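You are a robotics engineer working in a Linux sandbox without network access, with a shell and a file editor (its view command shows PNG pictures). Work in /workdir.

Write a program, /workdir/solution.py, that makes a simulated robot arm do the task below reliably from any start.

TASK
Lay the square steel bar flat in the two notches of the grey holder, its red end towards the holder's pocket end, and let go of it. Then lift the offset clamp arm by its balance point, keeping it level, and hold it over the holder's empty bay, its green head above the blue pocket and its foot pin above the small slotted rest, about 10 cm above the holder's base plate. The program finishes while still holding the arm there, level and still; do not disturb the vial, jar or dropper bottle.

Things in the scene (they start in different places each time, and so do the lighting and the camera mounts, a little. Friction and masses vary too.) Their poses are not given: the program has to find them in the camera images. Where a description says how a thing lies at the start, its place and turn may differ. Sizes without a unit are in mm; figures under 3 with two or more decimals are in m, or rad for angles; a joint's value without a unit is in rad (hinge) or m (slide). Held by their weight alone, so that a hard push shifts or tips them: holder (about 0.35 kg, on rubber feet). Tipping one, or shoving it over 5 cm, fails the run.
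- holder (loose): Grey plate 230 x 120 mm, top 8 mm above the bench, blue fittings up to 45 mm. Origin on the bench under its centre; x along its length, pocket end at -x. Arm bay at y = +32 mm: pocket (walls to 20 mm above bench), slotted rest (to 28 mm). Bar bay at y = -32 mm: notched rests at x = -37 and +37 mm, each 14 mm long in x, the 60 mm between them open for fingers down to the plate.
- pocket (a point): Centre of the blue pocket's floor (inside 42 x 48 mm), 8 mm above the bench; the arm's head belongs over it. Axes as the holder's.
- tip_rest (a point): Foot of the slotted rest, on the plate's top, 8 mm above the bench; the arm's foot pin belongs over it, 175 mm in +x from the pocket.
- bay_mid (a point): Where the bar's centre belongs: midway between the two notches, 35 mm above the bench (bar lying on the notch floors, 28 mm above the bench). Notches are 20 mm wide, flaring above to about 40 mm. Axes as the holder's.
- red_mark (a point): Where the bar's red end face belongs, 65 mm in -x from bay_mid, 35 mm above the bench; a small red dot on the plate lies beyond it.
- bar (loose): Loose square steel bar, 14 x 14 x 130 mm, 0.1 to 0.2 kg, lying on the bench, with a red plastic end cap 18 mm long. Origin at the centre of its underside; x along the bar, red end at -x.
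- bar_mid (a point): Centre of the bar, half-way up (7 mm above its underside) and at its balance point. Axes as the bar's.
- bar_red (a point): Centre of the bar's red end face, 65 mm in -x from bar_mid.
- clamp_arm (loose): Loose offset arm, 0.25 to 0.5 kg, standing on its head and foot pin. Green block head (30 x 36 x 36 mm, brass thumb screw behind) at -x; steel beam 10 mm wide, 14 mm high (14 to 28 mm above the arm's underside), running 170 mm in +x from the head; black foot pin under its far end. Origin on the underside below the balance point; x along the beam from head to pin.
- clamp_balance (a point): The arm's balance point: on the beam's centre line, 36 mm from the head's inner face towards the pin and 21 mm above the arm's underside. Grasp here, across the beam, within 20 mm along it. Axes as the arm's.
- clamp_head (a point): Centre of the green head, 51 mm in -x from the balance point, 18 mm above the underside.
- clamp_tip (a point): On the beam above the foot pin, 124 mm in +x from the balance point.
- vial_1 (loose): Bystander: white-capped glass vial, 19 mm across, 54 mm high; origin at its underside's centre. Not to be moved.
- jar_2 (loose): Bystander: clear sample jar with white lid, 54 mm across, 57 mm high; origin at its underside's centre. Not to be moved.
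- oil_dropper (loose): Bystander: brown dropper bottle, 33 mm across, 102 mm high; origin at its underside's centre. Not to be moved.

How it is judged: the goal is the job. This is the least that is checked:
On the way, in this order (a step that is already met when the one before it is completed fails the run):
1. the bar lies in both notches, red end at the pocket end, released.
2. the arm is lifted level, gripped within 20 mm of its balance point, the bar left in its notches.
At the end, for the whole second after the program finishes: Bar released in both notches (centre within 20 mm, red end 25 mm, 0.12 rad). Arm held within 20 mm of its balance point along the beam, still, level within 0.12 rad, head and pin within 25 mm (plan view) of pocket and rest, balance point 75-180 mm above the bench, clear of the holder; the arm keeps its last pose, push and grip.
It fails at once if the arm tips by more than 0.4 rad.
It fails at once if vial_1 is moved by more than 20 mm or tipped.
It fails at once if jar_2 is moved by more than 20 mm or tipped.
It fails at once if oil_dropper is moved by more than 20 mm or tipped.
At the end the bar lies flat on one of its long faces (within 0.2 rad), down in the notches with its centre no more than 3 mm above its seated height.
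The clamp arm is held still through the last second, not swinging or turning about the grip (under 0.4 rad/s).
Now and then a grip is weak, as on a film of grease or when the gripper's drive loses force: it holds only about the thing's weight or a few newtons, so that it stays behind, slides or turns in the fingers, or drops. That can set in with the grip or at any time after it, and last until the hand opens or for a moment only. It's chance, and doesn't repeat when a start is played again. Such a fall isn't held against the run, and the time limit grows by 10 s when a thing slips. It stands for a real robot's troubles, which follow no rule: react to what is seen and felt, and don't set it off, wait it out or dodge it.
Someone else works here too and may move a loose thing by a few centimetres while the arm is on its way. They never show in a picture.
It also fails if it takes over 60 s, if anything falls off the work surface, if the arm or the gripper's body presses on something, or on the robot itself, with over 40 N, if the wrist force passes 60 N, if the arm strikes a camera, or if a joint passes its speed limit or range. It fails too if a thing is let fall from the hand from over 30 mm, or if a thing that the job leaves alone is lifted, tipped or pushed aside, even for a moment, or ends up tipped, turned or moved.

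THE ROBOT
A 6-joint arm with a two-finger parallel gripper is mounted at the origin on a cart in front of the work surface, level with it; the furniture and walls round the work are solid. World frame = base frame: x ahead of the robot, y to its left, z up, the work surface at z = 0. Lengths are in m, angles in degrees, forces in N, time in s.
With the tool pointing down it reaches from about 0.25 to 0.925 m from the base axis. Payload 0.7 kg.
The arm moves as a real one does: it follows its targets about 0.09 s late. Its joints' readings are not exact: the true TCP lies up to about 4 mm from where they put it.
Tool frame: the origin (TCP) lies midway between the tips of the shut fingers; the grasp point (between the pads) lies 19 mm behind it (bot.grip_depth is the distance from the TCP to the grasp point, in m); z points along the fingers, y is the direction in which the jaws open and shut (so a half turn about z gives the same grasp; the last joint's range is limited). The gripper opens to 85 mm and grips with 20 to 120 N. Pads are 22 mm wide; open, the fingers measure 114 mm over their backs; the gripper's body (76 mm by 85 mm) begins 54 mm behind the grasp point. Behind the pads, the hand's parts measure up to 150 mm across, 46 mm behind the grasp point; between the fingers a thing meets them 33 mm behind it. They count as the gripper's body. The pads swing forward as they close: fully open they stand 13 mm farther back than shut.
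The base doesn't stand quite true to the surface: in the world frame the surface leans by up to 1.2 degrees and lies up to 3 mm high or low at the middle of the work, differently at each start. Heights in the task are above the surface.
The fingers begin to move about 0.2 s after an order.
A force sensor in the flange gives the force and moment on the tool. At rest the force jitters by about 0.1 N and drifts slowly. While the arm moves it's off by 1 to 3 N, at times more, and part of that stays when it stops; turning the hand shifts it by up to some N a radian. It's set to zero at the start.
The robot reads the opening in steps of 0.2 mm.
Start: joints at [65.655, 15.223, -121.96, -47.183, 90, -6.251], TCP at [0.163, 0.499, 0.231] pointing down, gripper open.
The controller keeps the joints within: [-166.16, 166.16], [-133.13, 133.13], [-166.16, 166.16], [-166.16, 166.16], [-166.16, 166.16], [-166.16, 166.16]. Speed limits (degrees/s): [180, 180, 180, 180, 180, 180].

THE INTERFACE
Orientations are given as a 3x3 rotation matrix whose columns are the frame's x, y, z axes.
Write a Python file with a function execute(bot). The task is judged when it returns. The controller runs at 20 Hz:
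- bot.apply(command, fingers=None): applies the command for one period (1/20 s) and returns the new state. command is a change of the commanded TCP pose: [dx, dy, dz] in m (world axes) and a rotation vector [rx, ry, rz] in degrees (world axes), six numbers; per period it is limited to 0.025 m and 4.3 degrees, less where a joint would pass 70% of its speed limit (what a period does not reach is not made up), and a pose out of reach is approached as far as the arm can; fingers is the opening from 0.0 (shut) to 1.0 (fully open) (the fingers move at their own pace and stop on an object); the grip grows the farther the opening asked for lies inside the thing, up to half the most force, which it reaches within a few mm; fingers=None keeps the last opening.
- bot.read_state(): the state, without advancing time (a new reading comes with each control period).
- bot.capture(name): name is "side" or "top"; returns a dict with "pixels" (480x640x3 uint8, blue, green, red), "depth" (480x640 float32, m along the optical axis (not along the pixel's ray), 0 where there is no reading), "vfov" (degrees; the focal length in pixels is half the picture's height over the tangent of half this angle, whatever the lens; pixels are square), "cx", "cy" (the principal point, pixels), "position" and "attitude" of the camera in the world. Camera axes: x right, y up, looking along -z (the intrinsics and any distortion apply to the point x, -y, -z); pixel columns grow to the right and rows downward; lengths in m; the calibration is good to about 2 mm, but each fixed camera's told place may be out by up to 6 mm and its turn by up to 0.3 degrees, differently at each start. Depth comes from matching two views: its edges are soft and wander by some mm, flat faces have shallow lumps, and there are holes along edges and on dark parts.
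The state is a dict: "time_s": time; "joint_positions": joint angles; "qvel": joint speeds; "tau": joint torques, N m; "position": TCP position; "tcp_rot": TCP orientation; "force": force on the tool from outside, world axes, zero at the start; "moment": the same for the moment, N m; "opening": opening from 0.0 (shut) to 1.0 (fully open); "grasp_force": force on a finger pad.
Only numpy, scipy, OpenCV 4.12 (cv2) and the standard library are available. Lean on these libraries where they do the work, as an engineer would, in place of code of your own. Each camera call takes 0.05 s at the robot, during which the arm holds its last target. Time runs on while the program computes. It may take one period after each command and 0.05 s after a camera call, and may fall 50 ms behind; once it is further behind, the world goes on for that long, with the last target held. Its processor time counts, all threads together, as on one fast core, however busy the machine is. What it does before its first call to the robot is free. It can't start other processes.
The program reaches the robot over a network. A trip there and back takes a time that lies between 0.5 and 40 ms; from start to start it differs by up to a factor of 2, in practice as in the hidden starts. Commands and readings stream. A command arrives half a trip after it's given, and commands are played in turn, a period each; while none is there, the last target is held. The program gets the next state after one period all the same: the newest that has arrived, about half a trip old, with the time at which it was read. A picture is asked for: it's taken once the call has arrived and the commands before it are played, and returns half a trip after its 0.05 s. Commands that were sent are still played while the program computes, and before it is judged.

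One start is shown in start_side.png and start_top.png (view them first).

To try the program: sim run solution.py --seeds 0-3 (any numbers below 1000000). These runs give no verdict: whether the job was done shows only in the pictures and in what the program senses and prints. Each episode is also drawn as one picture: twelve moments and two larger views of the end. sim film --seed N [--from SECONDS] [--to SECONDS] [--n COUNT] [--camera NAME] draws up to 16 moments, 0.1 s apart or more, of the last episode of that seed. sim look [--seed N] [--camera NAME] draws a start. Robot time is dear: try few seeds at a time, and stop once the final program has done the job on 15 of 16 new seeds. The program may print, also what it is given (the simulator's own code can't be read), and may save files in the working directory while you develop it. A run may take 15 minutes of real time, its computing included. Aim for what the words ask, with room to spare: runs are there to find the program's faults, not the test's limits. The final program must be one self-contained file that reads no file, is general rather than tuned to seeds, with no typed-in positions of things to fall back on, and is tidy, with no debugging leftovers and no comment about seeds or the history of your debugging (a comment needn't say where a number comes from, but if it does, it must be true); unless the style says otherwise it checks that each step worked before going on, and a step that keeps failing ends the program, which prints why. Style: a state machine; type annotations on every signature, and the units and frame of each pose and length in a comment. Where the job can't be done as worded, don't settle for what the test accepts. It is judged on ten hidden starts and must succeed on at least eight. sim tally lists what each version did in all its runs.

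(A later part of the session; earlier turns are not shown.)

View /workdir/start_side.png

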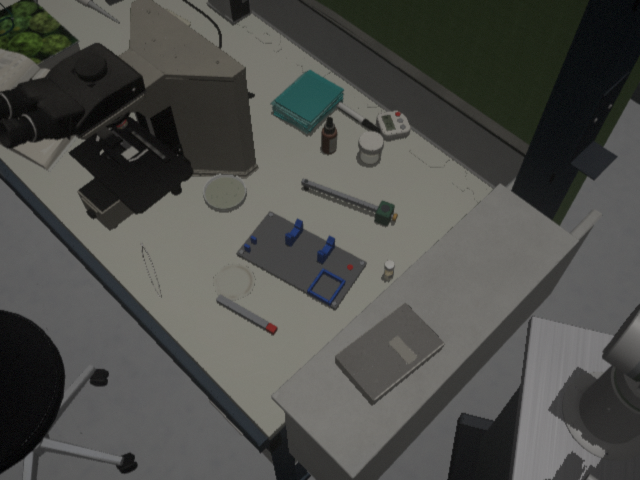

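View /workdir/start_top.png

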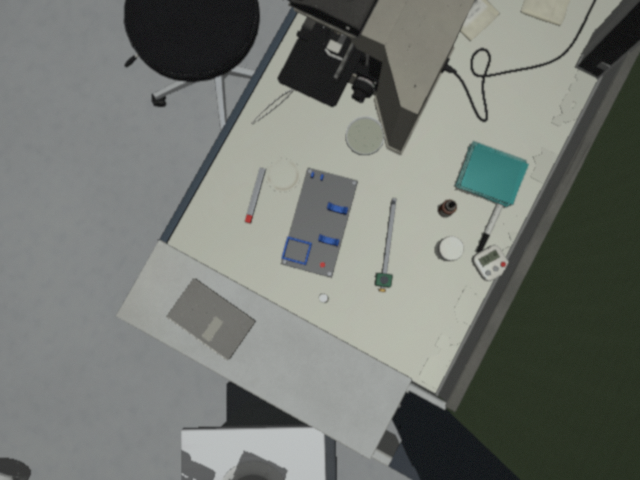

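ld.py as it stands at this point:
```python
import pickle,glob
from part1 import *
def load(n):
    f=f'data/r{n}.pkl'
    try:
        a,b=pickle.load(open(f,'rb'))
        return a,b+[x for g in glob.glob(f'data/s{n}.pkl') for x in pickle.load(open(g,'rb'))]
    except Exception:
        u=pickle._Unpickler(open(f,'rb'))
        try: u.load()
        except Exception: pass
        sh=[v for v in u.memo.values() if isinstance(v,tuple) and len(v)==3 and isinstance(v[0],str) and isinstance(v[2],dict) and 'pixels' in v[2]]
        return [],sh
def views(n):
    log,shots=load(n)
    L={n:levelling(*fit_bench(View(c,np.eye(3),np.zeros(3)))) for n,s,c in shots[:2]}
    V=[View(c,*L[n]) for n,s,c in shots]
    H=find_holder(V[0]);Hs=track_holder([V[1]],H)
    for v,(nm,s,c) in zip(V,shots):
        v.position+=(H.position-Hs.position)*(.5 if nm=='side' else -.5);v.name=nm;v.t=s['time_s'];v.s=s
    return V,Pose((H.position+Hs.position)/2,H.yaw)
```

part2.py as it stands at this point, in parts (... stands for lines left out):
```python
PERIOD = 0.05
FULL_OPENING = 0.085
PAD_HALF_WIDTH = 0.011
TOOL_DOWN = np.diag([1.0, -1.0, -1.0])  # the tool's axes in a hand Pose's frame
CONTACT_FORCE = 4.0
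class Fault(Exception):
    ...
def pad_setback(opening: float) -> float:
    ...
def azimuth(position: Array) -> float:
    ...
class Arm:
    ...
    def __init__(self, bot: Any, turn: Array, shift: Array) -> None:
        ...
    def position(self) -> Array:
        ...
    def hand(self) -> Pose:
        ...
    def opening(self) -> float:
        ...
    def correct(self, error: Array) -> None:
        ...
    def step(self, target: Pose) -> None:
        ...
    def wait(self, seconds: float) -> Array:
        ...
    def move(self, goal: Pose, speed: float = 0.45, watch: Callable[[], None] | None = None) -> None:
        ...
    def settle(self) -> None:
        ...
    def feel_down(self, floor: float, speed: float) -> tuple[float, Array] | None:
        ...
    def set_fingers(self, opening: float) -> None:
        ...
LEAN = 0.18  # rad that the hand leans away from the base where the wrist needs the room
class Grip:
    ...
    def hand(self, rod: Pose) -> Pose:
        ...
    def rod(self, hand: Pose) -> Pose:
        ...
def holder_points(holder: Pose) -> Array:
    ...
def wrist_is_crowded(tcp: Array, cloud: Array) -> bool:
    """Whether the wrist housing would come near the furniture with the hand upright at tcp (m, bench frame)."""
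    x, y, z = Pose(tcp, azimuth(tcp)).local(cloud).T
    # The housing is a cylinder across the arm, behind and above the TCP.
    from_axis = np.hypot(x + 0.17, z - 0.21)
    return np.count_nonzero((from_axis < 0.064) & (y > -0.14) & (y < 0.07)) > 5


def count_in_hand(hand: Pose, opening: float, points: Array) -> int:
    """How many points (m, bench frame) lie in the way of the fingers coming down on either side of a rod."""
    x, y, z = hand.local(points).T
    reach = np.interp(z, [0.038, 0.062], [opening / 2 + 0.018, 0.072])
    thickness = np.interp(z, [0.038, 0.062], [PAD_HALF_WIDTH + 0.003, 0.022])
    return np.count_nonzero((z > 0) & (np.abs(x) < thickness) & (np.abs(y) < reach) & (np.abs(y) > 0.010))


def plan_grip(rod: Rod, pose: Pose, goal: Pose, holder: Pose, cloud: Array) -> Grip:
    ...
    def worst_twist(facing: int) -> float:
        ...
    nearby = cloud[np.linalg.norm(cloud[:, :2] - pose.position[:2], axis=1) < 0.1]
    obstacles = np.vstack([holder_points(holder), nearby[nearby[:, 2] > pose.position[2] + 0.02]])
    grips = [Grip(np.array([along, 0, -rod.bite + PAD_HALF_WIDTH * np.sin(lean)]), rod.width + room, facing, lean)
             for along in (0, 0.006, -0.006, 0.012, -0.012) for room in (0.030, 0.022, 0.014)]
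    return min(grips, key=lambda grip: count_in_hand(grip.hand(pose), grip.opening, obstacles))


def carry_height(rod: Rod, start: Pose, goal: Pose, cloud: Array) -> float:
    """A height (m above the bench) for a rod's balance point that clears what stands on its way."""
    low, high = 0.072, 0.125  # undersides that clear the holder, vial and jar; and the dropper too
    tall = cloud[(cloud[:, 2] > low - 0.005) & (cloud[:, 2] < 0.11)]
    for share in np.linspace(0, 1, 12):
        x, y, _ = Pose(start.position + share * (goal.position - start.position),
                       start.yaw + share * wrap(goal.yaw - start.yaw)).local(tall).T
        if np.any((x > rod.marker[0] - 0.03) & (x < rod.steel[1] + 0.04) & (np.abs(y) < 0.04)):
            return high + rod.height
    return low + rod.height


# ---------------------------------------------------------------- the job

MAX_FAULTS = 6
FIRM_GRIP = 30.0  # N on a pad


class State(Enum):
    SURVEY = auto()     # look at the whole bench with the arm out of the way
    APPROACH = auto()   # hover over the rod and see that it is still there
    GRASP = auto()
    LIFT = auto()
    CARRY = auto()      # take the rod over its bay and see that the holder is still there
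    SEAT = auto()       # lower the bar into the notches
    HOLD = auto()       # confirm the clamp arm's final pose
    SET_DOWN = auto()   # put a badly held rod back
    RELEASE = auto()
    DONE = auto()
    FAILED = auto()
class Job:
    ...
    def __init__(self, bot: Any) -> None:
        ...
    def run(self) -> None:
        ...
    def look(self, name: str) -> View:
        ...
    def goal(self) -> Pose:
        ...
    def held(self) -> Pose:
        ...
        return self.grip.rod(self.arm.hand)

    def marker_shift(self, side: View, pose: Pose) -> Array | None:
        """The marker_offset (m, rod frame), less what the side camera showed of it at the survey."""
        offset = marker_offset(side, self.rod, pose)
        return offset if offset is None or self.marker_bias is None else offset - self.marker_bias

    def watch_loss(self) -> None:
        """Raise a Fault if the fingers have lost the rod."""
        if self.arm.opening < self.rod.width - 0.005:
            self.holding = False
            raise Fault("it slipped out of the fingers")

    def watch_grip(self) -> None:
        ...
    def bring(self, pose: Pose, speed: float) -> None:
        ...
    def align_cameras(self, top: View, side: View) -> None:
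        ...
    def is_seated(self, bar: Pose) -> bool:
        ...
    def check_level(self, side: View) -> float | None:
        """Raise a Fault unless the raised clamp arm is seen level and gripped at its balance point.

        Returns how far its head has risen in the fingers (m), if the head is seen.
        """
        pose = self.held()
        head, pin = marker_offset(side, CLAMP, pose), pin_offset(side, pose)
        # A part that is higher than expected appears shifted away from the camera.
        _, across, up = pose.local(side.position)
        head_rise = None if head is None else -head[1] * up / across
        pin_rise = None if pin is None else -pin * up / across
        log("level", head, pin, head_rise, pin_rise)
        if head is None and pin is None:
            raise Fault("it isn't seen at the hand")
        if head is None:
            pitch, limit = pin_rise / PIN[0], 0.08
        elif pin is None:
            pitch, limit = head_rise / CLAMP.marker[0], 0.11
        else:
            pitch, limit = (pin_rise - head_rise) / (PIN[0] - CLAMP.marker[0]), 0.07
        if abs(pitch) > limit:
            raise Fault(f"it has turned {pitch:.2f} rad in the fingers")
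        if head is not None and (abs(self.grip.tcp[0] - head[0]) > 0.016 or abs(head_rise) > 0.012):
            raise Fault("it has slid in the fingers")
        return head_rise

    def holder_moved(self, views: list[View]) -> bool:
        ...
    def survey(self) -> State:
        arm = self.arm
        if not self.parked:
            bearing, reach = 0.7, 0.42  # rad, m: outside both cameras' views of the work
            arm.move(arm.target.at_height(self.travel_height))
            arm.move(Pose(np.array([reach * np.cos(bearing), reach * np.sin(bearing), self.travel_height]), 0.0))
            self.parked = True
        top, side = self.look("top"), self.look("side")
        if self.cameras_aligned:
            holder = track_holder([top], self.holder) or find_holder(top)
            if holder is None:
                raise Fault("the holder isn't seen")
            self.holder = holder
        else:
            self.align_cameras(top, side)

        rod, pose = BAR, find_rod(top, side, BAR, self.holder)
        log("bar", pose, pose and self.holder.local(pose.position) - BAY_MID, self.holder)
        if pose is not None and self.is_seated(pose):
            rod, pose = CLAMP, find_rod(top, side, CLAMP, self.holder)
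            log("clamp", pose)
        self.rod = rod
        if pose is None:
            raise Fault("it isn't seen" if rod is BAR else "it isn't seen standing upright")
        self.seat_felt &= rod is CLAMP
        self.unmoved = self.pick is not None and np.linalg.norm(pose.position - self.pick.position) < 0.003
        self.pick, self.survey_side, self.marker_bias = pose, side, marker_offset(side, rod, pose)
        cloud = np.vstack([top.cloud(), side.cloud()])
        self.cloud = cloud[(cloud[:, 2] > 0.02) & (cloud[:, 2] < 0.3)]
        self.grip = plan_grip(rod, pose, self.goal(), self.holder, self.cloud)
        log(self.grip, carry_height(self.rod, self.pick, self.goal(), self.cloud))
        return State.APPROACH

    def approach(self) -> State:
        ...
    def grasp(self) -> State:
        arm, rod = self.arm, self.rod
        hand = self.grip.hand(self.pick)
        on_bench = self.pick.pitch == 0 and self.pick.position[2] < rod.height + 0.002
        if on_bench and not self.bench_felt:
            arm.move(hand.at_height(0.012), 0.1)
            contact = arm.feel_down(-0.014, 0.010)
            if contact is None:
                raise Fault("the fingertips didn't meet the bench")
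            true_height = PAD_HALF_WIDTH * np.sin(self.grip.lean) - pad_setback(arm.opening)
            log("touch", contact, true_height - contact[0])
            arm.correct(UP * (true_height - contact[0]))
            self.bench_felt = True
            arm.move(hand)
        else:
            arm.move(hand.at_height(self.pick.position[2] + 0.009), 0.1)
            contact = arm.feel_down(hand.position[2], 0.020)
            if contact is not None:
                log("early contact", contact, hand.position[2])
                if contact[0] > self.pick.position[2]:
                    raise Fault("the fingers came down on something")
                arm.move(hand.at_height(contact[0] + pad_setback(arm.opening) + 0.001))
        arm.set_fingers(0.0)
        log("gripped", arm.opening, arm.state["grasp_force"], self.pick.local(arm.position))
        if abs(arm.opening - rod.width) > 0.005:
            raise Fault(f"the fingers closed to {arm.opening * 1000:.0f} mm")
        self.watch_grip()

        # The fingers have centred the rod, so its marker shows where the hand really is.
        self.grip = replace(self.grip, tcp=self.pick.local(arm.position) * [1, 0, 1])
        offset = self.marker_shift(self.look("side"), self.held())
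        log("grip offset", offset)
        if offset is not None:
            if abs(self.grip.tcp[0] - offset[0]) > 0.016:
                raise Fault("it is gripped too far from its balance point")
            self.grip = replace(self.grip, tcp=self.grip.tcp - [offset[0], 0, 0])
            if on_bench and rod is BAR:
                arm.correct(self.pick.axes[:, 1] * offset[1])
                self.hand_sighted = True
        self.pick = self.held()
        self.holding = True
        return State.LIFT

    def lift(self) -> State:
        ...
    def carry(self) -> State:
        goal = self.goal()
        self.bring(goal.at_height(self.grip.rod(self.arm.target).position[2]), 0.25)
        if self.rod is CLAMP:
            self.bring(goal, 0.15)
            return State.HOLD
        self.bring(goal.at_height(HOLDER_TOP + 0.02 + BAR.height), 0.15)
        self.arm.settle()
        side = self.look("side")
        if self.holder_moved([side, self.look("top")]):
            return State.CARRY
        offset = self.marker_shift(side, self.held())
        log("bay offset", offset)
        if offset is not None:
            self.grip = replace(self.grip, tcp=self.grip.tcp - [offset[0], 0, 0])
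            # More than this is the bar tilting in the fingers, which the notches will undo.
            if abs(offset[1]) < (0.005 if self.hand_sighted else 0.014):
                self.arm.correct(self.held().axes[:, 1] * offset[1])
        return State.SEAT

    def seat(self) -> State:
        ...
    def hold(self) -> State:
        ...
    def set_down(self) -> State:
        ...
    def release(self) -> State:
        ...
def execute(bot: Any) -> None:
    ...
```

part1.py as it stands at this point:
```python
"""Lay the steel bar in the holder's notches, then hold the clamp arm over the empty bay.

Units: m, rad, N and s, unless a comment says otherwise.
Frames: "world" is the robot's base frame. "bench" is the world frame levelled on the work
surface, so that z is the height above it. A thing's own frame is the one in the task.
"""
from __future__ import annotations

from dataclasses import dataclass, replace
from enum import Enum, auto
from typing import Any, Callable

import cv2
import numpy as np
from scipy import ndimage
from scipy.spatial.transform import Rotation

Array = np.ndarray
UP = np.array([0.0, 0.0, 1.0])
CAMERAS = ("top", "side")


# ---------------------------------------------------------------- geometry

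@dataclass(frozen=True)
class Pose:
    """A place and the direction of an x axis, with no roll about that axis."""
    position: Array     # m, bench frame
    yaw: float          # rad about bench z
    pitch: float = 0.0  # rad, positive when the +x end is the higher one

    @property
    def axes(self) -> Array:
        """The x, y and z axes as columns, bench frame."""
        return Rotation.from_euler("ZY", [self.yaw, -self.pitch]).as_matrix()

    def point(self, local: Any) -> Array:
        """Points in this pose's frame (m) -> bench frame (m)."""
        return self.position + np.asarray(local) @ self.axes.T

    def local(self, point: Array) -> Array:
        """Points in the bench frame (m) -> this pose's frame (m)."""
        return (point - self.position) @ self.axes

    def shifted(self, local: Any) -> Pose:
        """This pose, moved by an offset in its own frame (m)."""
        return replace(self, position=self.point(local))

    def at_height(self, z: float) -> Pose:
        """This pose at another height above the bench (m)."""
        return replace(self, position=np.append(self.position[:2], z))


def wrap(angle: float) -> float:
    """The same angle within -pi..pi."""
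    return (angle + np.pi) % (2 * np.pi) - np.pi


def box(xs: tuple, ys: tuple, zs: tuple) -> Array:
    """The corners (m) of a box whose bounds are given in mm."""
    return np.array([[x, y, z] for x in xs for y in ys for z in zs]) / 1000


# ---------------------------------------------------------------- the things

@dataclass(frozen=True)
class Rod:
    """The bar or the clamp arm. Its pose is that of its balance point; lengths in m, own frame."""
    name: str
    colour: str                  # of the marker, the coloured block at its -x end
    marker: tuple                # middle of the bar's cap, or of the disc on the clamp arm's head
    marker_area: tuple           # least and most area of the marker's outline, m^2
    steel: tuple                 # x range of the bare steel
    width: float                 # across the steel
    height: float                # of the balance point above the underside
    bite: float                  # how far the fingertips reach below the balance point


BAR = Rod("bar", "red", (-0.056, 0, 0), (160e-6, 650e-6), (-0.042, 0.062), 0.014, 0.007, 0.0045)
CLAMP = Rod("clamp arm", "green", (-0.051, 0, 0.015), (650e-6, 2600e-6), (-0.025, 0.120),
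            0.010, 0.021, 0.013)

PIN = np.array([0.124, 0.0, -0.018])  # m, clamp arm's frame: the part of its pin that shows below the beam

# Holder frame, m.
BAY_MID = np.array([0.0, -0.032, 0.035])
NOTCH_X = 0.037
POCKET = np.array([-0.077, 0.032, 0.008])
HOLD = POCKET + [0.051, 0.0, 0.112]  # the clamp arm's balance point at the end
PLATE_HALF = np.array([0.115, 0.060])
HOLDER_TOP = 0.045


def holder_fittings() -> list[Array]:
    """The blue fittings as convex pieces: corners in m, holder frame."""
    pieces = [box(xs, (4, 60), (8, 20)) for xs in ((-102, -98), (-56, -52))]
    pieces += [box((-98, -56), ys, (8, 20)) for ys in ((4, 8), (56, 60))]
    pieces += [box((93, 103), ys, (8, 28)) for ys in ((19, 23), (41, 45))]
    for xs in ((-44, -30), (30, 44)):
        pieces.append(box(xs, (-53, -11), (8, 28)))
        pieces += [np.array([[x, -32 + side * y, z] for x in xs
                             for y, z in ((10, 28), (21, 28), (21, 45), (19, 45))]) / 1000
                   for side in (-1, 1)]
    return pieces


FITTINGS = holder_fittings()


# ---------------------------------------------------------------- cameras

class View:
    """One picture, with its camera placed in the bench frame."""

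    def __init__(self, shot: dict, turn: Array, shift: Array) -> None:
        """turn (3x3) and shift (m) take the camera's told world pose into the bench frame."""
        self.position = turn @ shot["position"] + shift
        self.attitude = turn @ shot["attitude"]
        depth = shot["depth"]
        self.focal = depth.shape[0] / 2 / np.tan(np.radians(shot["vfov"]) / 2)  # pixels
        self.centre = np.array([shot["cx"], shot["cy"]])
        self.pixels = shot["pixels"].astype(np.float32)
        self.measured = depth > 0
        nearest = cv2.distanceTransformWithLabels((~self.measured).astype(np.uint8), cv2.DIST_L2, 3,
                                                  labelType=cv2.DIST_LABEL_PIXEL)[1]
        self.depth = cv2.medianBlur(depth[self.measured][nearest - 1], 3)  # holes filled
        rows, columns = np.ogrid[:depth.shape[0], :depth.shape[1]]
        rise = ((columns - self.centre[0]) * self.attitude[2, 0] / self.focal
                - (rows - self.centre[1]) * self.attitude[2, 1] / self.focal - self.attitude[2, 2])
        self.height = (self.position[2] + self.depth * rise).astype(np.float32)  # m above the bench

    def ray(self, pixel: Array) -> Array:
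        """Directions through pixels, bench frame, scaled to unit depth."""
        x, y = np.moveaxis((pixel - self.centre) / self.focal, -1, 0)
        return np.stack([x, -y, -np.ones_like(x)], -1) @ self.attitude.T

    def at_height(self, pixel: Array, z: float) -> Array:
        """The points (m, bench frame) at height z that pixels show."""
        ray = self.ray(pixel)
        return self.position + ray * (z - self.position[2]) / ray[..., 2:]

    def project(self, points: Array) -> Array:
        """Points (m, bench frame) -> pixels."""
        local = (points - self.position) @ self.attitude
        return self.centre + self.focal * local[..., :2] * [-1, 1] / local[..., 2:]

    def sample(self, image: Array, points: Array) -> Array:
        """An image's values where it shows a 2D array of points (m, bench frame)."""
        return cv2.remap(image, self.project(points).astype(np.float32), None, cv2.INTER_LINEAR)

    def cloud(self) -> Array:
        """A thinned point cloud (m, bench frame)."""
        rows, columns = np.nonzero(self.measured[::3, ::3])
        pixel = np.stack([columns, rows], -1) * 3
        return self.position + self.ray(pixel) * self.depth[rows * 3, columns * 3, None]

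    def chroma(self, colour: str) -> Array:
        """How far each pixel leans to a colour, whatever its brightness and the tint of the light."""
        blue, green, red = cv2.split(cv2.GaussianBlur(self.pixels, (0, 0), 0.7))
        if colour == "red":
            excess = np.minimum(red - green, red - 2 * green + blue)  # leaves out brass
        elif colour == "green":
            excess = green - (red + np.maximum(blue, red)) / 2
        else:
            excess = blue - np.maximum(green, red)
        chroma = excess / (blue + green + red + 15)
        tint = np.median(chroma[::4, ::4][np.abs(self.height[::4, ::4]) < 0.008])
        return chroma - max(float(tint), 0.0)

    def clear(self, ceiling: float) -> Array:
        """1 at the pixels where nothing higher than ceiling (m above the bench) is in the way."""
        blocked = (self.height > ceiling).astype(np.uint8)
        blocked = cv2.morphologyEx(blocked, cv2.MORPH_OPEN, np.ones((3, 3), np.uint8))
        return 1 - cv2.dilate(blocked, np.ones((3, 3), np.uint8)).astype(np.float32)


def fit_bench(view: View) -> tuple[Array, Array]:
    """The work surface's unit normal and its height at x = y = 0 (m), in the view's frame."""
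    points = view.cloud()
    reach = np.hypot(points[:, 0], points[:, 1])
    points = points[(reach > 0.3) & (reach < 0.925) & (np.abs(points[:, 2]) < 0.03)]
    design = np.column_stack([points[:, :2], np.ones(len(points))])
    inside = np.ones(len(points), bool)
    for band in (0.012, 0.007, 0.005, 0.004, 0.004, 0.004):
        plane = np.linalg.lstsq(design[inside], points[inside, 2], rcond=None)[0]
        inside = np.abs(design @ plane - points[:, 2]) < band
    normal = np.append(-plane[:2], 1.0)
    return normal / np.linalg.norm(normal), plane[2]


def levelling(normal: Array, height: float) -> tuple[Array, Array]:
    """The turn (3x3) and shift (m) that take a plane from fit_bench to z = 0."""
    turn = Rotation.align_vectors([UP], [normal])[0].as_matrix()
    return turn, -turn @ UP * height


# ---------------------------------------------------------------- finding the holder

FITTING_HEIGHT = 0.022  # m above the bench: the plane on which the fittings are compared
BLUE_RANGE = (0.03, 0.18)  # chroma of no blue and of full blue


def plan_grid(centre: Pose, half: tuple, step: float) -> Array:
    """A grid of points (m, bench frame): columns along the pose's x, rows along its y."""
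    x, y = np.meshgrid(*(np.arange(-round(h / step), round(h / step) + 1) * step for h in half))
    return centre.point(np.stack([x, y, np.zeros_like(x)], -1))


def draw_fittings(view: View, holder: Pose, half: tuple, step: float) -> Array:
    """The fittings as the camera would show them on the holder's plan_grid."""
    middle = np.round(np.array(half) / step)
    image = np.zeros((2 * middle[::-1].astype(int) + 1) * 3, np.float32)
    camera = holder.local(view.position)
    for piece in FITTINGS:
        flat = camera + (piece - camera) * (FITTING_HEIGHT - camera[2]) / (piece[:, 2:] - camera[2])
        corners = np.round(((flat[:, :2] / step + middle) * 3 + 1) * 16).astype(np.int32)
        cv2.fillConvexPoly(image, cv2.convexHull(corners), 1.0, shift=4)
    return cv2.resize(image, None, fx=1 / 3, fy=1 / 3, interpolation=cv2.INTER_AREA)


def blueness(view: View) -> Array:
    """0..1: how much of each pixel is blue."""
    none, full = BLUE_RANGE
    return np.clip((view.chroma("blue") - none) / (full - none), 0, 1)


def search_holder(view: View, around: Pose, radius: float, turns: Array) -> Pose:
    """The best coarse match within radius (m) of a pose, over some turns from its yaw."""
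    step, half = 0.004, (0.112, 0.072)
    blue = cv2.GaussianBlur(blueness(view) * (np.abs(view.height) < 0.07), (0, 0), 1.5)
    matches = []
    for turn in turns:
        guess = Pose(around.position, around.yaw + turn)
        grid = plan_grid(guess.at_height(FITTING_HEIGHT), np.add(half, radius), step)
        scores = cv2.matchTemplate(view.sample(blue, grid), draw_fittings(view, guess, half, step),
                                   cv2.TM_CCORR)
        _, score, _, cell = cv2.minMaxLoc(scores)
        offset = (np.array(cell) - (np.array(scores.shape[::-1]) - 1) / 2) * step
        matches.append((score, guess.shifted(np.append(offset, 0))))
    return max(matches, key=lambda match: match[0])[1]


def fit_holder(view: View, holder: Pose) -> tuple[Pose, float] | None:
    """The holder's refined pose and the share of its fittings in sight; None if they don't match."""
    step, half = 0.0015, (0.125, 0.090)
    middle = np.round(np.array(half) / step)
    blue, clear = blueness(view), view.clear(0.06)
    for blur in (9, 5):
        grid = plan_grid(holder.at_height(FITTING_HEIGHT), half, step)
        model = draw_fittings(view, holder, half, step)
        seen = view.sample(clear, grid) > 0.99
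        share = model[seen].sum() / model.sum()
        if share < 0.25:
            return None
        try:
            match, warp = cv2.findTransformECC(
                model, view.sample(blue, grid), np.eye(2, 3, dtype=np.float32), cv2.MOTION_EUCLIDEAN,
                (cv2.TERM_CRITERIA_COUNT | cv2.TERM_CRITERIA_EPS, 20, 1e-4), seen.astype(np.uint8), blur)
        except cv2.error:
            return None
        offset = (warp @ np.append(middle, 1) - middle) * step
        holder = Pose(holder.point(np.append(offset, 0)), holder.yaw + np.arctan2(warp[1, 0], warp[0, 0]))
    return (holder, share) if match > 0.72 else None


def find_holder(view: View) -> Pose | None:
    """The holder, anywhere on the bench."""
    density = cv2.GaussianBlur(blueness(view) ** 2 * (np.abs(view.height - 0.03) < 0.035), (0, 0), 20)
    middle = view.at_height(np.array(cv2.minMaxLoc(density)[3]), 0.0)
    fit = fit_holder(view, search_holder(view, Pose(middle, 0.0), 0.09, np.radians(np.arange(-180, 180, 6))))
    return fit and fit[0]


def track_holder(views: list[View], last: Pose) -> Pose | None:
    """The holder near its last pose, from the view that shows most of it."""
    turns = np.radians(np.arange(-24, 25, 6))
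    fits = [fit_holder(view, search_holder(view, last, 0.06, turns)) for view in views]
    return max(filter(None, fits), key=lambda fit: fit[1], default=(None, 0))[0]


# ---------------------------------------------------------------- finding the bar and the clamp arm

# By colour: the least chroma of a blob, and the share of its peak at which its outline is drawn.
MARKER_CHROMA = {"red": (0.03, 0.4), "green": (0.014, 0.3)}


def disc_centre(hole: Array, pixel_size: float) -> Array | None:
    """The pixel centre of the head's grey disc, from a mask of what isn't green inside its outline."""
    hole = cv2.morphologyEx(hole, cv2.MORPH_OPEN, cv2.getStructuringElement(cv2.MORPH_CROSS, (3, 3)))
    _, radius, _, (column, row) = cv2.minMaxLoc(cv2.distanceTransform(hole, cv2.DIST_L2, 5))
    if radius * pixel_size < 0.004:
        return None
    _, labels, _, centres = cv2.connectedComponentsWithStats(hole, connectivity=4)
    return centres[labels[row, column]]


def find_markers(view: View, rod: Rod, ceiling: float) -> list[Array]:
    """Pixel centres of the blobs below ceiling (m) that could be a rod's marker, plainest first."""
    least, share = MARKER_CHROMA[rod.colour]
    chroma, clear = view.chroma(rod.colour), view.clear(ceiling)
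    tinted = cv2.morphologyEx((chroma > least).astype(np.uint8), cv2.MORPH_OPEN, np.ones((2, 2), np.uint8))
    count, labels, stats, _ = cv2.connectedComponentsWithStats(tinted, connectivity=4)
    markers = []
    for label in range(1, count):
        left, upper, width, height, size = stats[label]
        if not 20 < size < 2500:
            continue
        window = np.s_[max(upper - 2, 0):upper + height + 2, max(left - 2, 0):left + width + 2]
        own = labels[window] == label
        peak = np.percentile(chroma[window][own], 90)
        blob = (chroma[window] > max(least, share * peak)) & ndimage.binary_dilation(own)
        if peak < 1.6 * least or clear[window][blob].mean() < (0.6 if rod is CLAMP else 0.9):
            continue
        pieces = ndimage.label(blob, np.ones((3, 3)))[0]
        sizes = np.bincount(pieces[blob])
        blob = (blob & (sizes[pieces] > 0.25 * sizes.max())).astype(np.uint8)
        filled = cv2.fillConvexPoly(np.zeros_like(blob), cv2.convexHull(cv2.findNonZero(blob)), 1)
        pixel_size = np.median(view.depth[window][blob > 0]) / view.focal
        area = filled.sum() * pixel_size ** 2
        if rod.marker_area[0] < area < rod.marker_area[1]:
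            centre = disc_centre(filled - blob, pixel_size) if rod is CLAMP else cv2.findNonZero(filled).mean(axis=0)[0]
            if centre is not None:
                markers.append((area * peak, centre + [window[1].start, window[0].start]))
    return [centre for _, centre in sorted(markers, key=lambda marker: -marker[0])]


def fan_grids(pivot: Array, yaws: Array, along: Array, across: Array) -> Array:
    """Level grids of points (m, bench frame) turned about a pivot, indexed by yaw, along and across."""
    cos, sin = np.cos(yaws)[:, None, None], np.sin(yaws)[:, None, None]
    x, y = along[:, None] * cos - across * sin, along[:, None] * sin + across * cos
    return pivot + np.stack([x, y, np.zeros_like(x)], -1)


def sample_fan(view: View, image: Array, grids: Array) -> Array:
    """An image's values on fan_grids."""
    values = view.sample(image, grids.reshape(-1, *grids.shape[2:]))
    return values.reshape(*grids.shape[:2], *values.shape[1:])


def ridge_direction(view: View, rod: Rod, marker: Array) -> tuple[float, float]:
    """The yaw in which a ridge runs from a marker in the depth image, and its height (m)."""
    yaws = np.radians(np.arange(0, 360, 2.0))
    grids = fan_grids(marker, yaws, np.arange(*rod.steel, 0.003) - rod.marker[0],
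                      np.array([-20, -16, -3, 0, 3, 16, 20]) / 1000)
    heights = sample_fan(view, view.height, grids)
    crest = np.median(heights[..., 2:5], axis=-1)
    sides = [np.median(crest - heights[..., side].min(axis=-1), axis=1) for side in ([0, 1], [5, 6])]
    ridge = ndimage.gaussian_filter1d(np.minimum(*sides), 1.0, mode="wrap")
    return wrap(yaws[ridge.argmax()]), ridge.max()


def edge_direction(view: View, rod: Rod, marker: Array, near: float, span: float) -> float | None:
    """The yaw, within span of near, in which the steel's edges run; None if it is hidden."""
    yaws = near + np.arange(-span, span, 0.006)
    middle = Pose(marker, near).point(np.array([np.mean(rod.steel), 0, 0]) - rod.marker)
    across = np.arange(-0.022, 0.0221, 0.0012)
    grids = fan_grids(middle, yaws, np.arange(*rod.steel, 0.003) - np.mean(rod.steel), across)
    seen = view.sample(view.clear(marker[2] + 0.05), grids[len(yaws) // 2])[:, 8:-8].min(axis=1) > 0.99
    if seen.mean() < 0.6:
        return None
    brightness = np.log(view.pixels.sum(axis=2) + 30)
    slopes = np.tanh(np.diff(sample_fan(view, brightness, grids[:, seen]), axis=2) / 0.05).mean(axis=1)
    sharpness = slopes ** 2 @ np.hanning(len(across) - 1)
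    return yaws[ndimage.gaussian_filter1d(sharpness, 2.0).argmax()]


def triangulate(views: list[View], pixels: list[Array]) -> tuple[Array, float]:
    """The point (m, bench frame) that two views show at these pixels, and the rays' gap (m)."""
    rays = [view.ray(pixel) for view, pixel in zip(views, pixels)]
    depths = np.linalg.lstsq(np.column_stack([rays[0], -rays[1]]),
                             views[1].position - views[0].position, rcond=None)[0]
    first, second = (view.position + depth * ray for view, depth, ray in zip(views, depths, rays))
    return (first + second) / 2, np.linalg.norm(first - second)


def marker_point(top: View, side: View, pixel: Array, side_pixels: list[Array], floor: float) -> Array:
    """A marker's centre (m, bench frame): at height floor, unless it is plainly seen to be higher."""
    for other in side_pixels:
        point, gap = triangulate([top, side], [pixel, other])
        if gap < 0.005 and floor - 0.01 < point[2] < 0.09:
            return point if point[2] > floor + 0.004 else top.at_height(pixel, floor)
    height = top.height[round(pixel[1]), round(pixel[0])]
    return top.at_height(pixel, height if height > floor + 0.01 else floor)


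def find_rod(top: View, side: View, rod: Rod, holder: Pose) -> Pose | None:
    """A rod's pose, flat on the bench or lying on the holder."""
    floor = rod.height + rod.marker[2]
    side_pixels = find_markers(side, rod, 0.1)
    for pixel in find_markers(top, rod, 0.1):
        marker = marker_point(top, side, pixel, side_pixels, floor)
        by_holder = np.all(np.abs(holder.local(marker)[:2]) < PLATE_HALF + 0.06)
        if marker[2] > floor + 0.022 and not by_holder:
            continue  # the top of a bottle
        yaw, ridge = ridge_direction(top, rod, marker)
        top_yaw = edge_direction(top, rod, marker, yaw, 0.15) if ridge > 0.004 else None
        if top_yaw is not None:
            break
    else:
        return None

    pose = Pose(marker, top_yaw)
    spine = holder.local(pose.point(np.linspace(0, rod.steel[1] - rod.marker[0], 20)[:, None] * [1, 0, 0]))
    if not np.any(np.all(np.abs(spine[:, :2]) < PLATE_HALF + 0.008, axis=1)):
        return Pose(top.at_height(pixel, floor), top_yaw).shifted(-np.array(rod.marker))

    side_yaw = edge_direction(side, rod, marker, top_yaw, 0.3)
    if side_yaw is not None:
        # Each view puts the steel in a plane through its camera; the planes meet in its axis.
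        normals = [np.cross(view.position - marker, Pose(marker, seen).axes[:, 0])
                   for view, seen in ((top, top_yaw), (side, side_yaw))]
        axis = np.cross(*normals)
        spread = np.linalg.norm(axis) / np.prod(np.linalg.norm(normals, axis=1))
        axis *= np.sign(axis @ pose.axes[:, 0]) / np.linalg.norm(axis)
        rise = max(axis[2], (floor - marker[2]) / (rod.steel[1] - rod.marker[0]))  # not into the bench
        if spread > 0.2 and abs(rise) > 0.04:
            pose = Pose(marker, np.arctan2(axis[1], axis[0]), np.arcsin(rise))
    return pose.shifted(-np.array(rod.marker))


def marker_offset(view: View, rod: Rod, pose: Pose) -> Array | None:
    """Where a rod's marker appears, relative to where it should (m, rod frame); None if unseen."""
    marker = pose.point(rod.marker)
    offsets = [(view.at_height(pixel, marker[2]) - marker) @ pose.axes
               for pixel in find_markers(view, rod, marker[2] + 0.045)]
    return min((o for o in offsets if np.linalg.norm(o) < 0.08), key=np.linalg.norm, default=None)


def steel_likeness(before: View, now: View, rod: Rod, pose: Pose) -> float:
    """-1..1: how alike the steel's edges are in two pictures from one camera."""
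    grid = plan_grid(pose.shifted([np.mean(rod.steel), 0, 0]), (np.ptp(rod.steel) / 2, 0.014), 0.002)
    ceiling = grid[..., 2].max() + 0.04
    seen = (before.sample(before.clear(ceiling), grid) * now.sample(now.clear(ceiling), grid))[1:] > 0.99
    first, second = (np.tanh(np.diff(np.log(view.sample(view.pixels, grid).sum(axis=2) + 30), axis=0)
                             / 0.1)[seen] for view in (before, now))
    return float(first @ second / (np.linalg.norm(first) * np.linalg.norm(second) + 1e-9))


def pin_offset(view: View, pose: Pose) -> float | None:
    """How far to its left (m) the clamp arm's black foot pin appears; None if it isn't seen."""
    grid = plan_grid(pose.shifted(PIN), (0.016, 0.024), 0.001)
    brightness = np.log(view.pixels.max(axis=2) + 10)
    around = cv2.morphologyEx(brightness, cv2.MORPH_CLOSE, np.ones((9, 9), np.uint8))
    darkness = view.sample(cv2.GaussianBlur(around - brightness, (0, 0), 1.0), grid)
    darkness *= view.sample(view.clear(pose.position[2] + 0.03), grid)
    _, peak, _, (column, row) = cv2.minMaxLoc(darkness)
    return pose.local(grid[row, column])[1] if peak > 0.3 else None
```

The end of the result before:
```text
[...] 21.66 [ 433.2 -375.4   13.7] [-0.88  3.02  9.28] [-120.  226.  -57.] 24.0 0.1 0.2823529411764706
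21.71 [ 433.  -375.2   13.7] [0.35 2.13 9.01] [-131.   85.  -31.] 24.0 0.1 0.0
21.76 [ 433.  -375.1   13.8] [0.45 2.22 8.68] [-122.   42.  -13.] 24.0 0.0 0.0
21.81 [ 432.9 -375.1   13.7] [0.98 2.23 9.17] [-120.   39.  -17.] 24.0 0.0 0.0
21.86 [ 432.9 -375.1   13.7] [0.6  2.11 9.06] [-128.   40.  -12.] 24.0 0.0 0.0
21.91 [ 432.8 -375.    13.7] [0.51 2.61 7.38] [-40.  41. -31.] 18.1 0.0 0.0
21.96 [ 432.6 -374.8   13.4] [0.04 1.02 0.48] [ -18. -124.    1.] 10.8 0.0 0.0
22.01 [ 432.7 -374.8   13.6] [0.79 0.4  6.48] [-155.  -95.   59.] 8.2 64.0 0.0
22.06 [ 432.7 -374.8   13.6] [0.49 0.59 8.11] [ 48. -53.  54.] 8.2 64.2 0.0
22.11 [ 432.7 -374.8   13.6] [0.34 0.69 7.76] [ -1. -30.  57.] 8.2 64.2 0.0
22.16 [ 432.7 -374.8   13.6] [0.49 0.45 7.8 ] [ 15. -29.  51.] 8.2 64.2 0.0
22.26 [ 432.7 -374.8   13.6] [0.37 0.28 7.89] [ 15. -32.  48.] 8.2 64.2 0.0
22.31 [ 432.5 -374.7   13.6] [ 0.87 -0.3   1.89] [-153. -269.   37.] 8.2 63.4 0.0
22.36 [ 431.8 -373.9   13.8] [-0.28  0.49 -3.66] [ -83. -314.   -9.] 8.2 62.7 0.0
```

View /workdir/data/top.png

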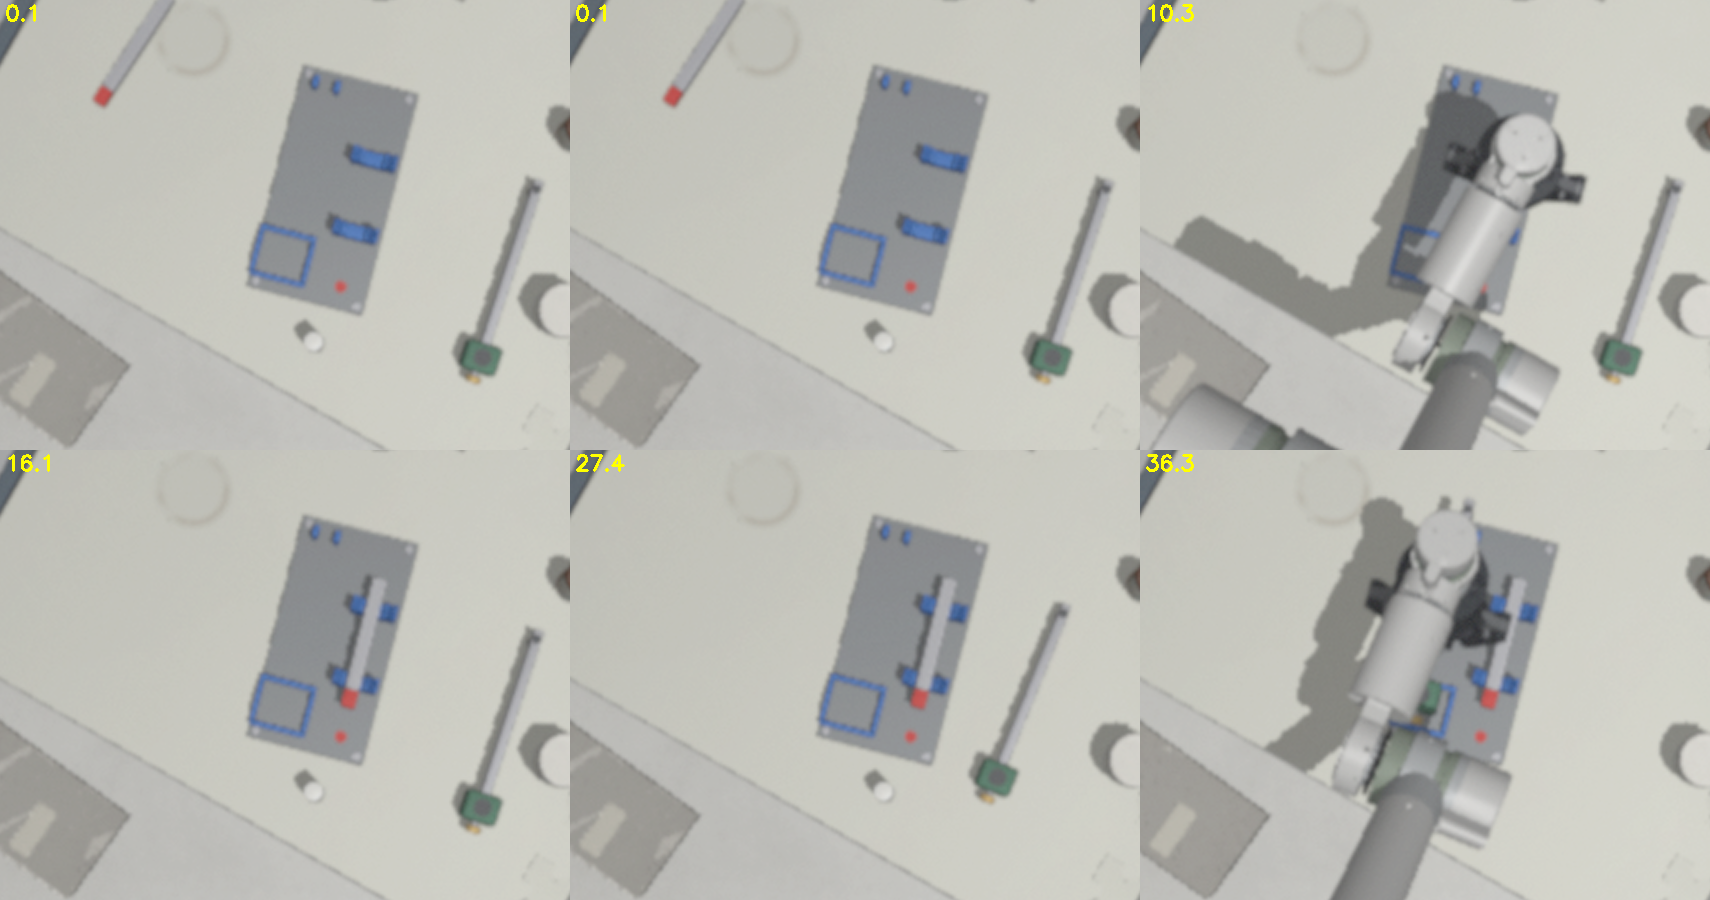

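```bash
cd /workdir; python3 - <<'E'
s=open('part2.py').read()
a=s.index("def count_in_hand");b=s.index("def carry_height")
s=s[:a]+'''def obstacles_near(pose: Pose, holder: Pose, top: View) -> Array:
    """Points (m, bench frame) on the tops of the things that stand beside a rod."""
    points = top.cloud(stride=1)
    x, y, _ = pose.local(points).T
    points = points[(np.abs(x) < 0.06) & (np.abs(y) > 0.022) & (np.abs(y) < 0.09) & (points[:, 2] > 0.035)]
    # Depth rounds off edges, so whatever stands this high beside the holder counts as a full jar.
    beside = np.any(np.abs(holder.local(points)[:, :2]) > PLATE_HALF, axis=1)
    points[beside & (points[:, 2] < JAR_HEIGHT + 0.01), 2] = JAR_HEIGHT
    return np.vstack([holder_points(holder), points])


def intrusion(hand: Pose, opening: float, points: Array) -> float:
    """How deep (m) points (m, bench frame) reach into the open hand's outline, widened by a margin."""
    margin = 0.005
    x, y, z = hand.local(points[np.linalg.norm(points[:, :2] - hand.position[:2], axis=1) < 0.1]).T
    # By height above the fingertips: the fingers' backs, their knuckles, then the drive links.
    half_width = np.interp(z, [0.042, 0.045, 0.055, 0.085],
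                           [opening / 2 + 0.0145, opening / 2 + 0.032, opening / 2 + 0.032, 0.068])
    half_depth = np.interp(z, [0.042, 0.045], [PAD_HALF_WIDTH, 0.018])
    depth = np.minimum(half_width - np.abs(y), half_depth - np.abs(x)) + margin
    return depth[(z > 0) & (np.abs(y) > 0.010)].max(initial=0.0)


def plan_grip(rod: Rod, pose: Pose, goal: Pose, obstacles: Array, cloud: Array) -> Grip:
    """A grip for taking a rod from pose to goal: as central, deep and wide as the obstacles allow."""
    def worst_twist(facing: int) -> float:
        hands = [Grip(np.zeros(3), 0.0, facing, 0.0).hand(place) for place in (pose, goal)]
        return max(abs(hand.yaw - azimuth(hand.position)) for hand in hands)

    facing = min((1, -1), key=worst_twist)
    lean = LEAN if wrist_is_crowded(pose.point([0, 0, -rod.bite[0]]), cloud) else 0.0
    options = []
    for along, bite, room in product((0, 0.006, -0.006, 0.012, -0.012), rod.bite, (0.030, 0.022, 0.016, 0.012)):
        grip = Grip(np.array([along, 0, PAD_HALF_WIDTH * np.sin(lean) - bite]), rod.width + room, facing, lean)
        cost = intrusion(grip.hand(pose), grip.opening, obstacles) + 0.3 * abs(along) - 0.1 * (bite + room)
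        options.append((cost, grip))
    return min(options, key=lambda option: option[0])[1]


'''+s[b:]
s=s.replace("plan_grip(rod, pose, self.goal(), self.holder, self.cloud)","plan_grip(rod, pose, self.goal(), obstacles_near(pose, self.holder, top), self.cloud)")
s=s.replace("contact[0] + pad_setback(arm.opening) + 0.001","contact[0] + pad_setback(arm.opening) + 0.0025")
s=s.replace('''            self.grip = replace(self.grip, tcp=self.grip.tcp - [offset[0], 0, 0])
            # More than''','''            self.note_slide(offset[0])
            # More than''')
s=s.replace('''            if abs(self.grip.tcp[0] - offset[0]) > 0.016:
                raise Fault("it is gripped too far from its balance point")
            self.grip = replace(self.grip, tcp=self.grip.tcp - [offset[0], 0, 0])
''','''            self.note_slide(offset[0])
''')
s=s.replace('''    def watch_loss(self)''','''    def note_slide(self, slide: float) -> None:
        """Take in that the rod lies farther along its own x than thought, by slide (m)."""
        if abs(self.grip.tcp[0] - slide) > OFF_BALANCE:
            raise Fault("it is gripped too far from its balance point")
        self.grip = replace(self.grip, tcp=self.grip.tcp - [slide, 0, 0])

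    def watch_loss(self)''')
s=s.replace("abs(self.grip.tcp[0] - head[0]) > 0.016","abs(self.grip.tcp[0] - head[0]) > OFF_BALANCE")
s=s.replace("FIRM_GRIP = 30.0  # N on a pad\n","FIRM_GRIP = 30.0     # N on a pad\nOFF_BALANCE = 0.016  # m along a rod: the farthest a grip may be from the balance point\n")
open('part2.py','w').write(s)
s=open('part1.py').read()
s=s.replace("    bite: float                  # how far the fingertips reach below the balance point","    bite: tuple                  # how far the fingertips may reach below the balance point, best first")
s=s.replace("0.014, 0.007, 0.0045)","0.014, 0.007, (0.0045,))").replace("0.010, 0.021, 0.013)","0.010, 0.021, (0.013, 0.009, 0.005))")
s=s.replace("from typing import","from itertools import product\nfrom typing import")
s=s.replace("PIN = np","JAR_HEIGHT = 0.057\nPIN = np",1)
s=s.replace('''    def cloud(self) -> Array:
        """A thinned point cloud (m, bench frame)."""
        rows, columns = np.nonzero(self.measured[::3, ::3])
        pixel = np.stack([columns, rows], -1) * 3
        return self.position + self.ray(pixel) * self.depth[rows * 3, columns * 3, None]
''','''    def cloud(self, stride: int = 3) -> Array:
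        """A point cloud (m, bench frame) from every stride-th row and column."""
        rows, columns = np.multiply(np.nonzero(self.measured[::stride, ::stride]), stride)
        return self.position + self.ray(np.stack([columns, rows], -1)) * self.depth[rows, columns, None]
''')
s=s.replace("(0.6 if rod is CLAMP else 0.9)","(0.6 if rod is CLAMP else 0.8)")
open('part1.py','w').write(s)
E
sed -i 's/rod.bite\]/rod.bite[0]]/' dev11.py
cat > dev12.py <<'E'
from ld import *
import sys,time
exec(open('part2.py').read())
np.set_printoptions(precision=1,suppress=True,linewidth=220)
for n in sys.argv[1:]:
    V,H=views(n);top,side=V[:2];c=np.vstack([top.cloud(),side.cloud()]);c=c[(c[:,2]>.02)&(c[:,2]<.3)]
    for rod in(BAR,CLAMP):
        p=find_rod(top,side,rod,H);t=time.time();o=obstacles_near(p,H,top);g=plan_grip(rod,p,H,o,c);t=time.time()-t
        l=p.local(o[o[:,2]>.05]);l=l[abs(l[:,0])<.02]
        if rod is CLAMP or g.opening<.044: print(n,rod.name,g.tcp*1000,round(g.opening*1000),g.lean,'intr',round(intrusion(g.hand(p),g.opening,o)*1000,1),'near',round(np.abs(l[:,1]).min(initial=1)*1000),'az',round(np.degrees(azimuth(p.position)),1),round(t,2))
E
python3 dev12.py 0 9098 8958 3580 1630 5326 9093 5850 5252 3916 100 8036 6989 3174 6074 2940
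```

```text
0 clamp arm [  0.   0. -13.] 40 0.0 intr 0.0 near 89 az -29.9 0.07
9098 clamp arm [  0.   0. -13.] 40 0.0 intr 0.0 near 1000 az -31.7 0.05
8958 clamp arm [  0.   0. -13.] 40 0.0 intr 0.0 near 1000 az -27.4 0.06
3580 clamp arm [  0.   0. -13.] 40 0.0 intr 0.0 near 1000 az -19.1 0.05
1630 clamp arm [  0.   0. -13.] 40 0.0 intr 0.0 near 1000 az -22.5 0.05
5326 clamp arm [ 0.  0. -3.] 40 0.18 intr 0.0 near 53 az -36.7 0.05
9093 clamp arm [  0.   0. -13.] 40 0.0 intr 0.0 near 1000 az -29.3 0.05
5850 clamp arm [  0.   0. -11.] 40 0.18 intr 0.0 near 1000 az -35.8 0.05
5252 clamp arm [  0.   0. -11.] 40 0.18 intr 0.0 near 1000 az -35.3 0.06
3916 clamp arm [ 0.  0. -3.] 40 0.18 intr 0.0 near 57 az -38.7 0.07
100 clamp arm [  0.   0. -11.] 32 0.18 intr 0.0 near 63 az -34.7 0.04
8036 clamp arm [  0.   0. -13.] 40 0.0 intr 0.0 near 1000 az -29.8 0.05
6989 clamp arm [  0.   0. -11.] 40 0.18 intr 0.0 near 1000 az -35.0 0.04
3174 clamp arm [  0.   0. -13.] 40 0.0 intr 0.0 near 1000 az -25.8 0.05
6074 clamp arm [ 0.  0. -3.] 26 0.18 intr 0.0 near 37 az -40.6 0.05
2940 clamp arm [ 0.  0. -3.] 40 0.18 intr 0.0 near 1000 az -37.0 0.04
```

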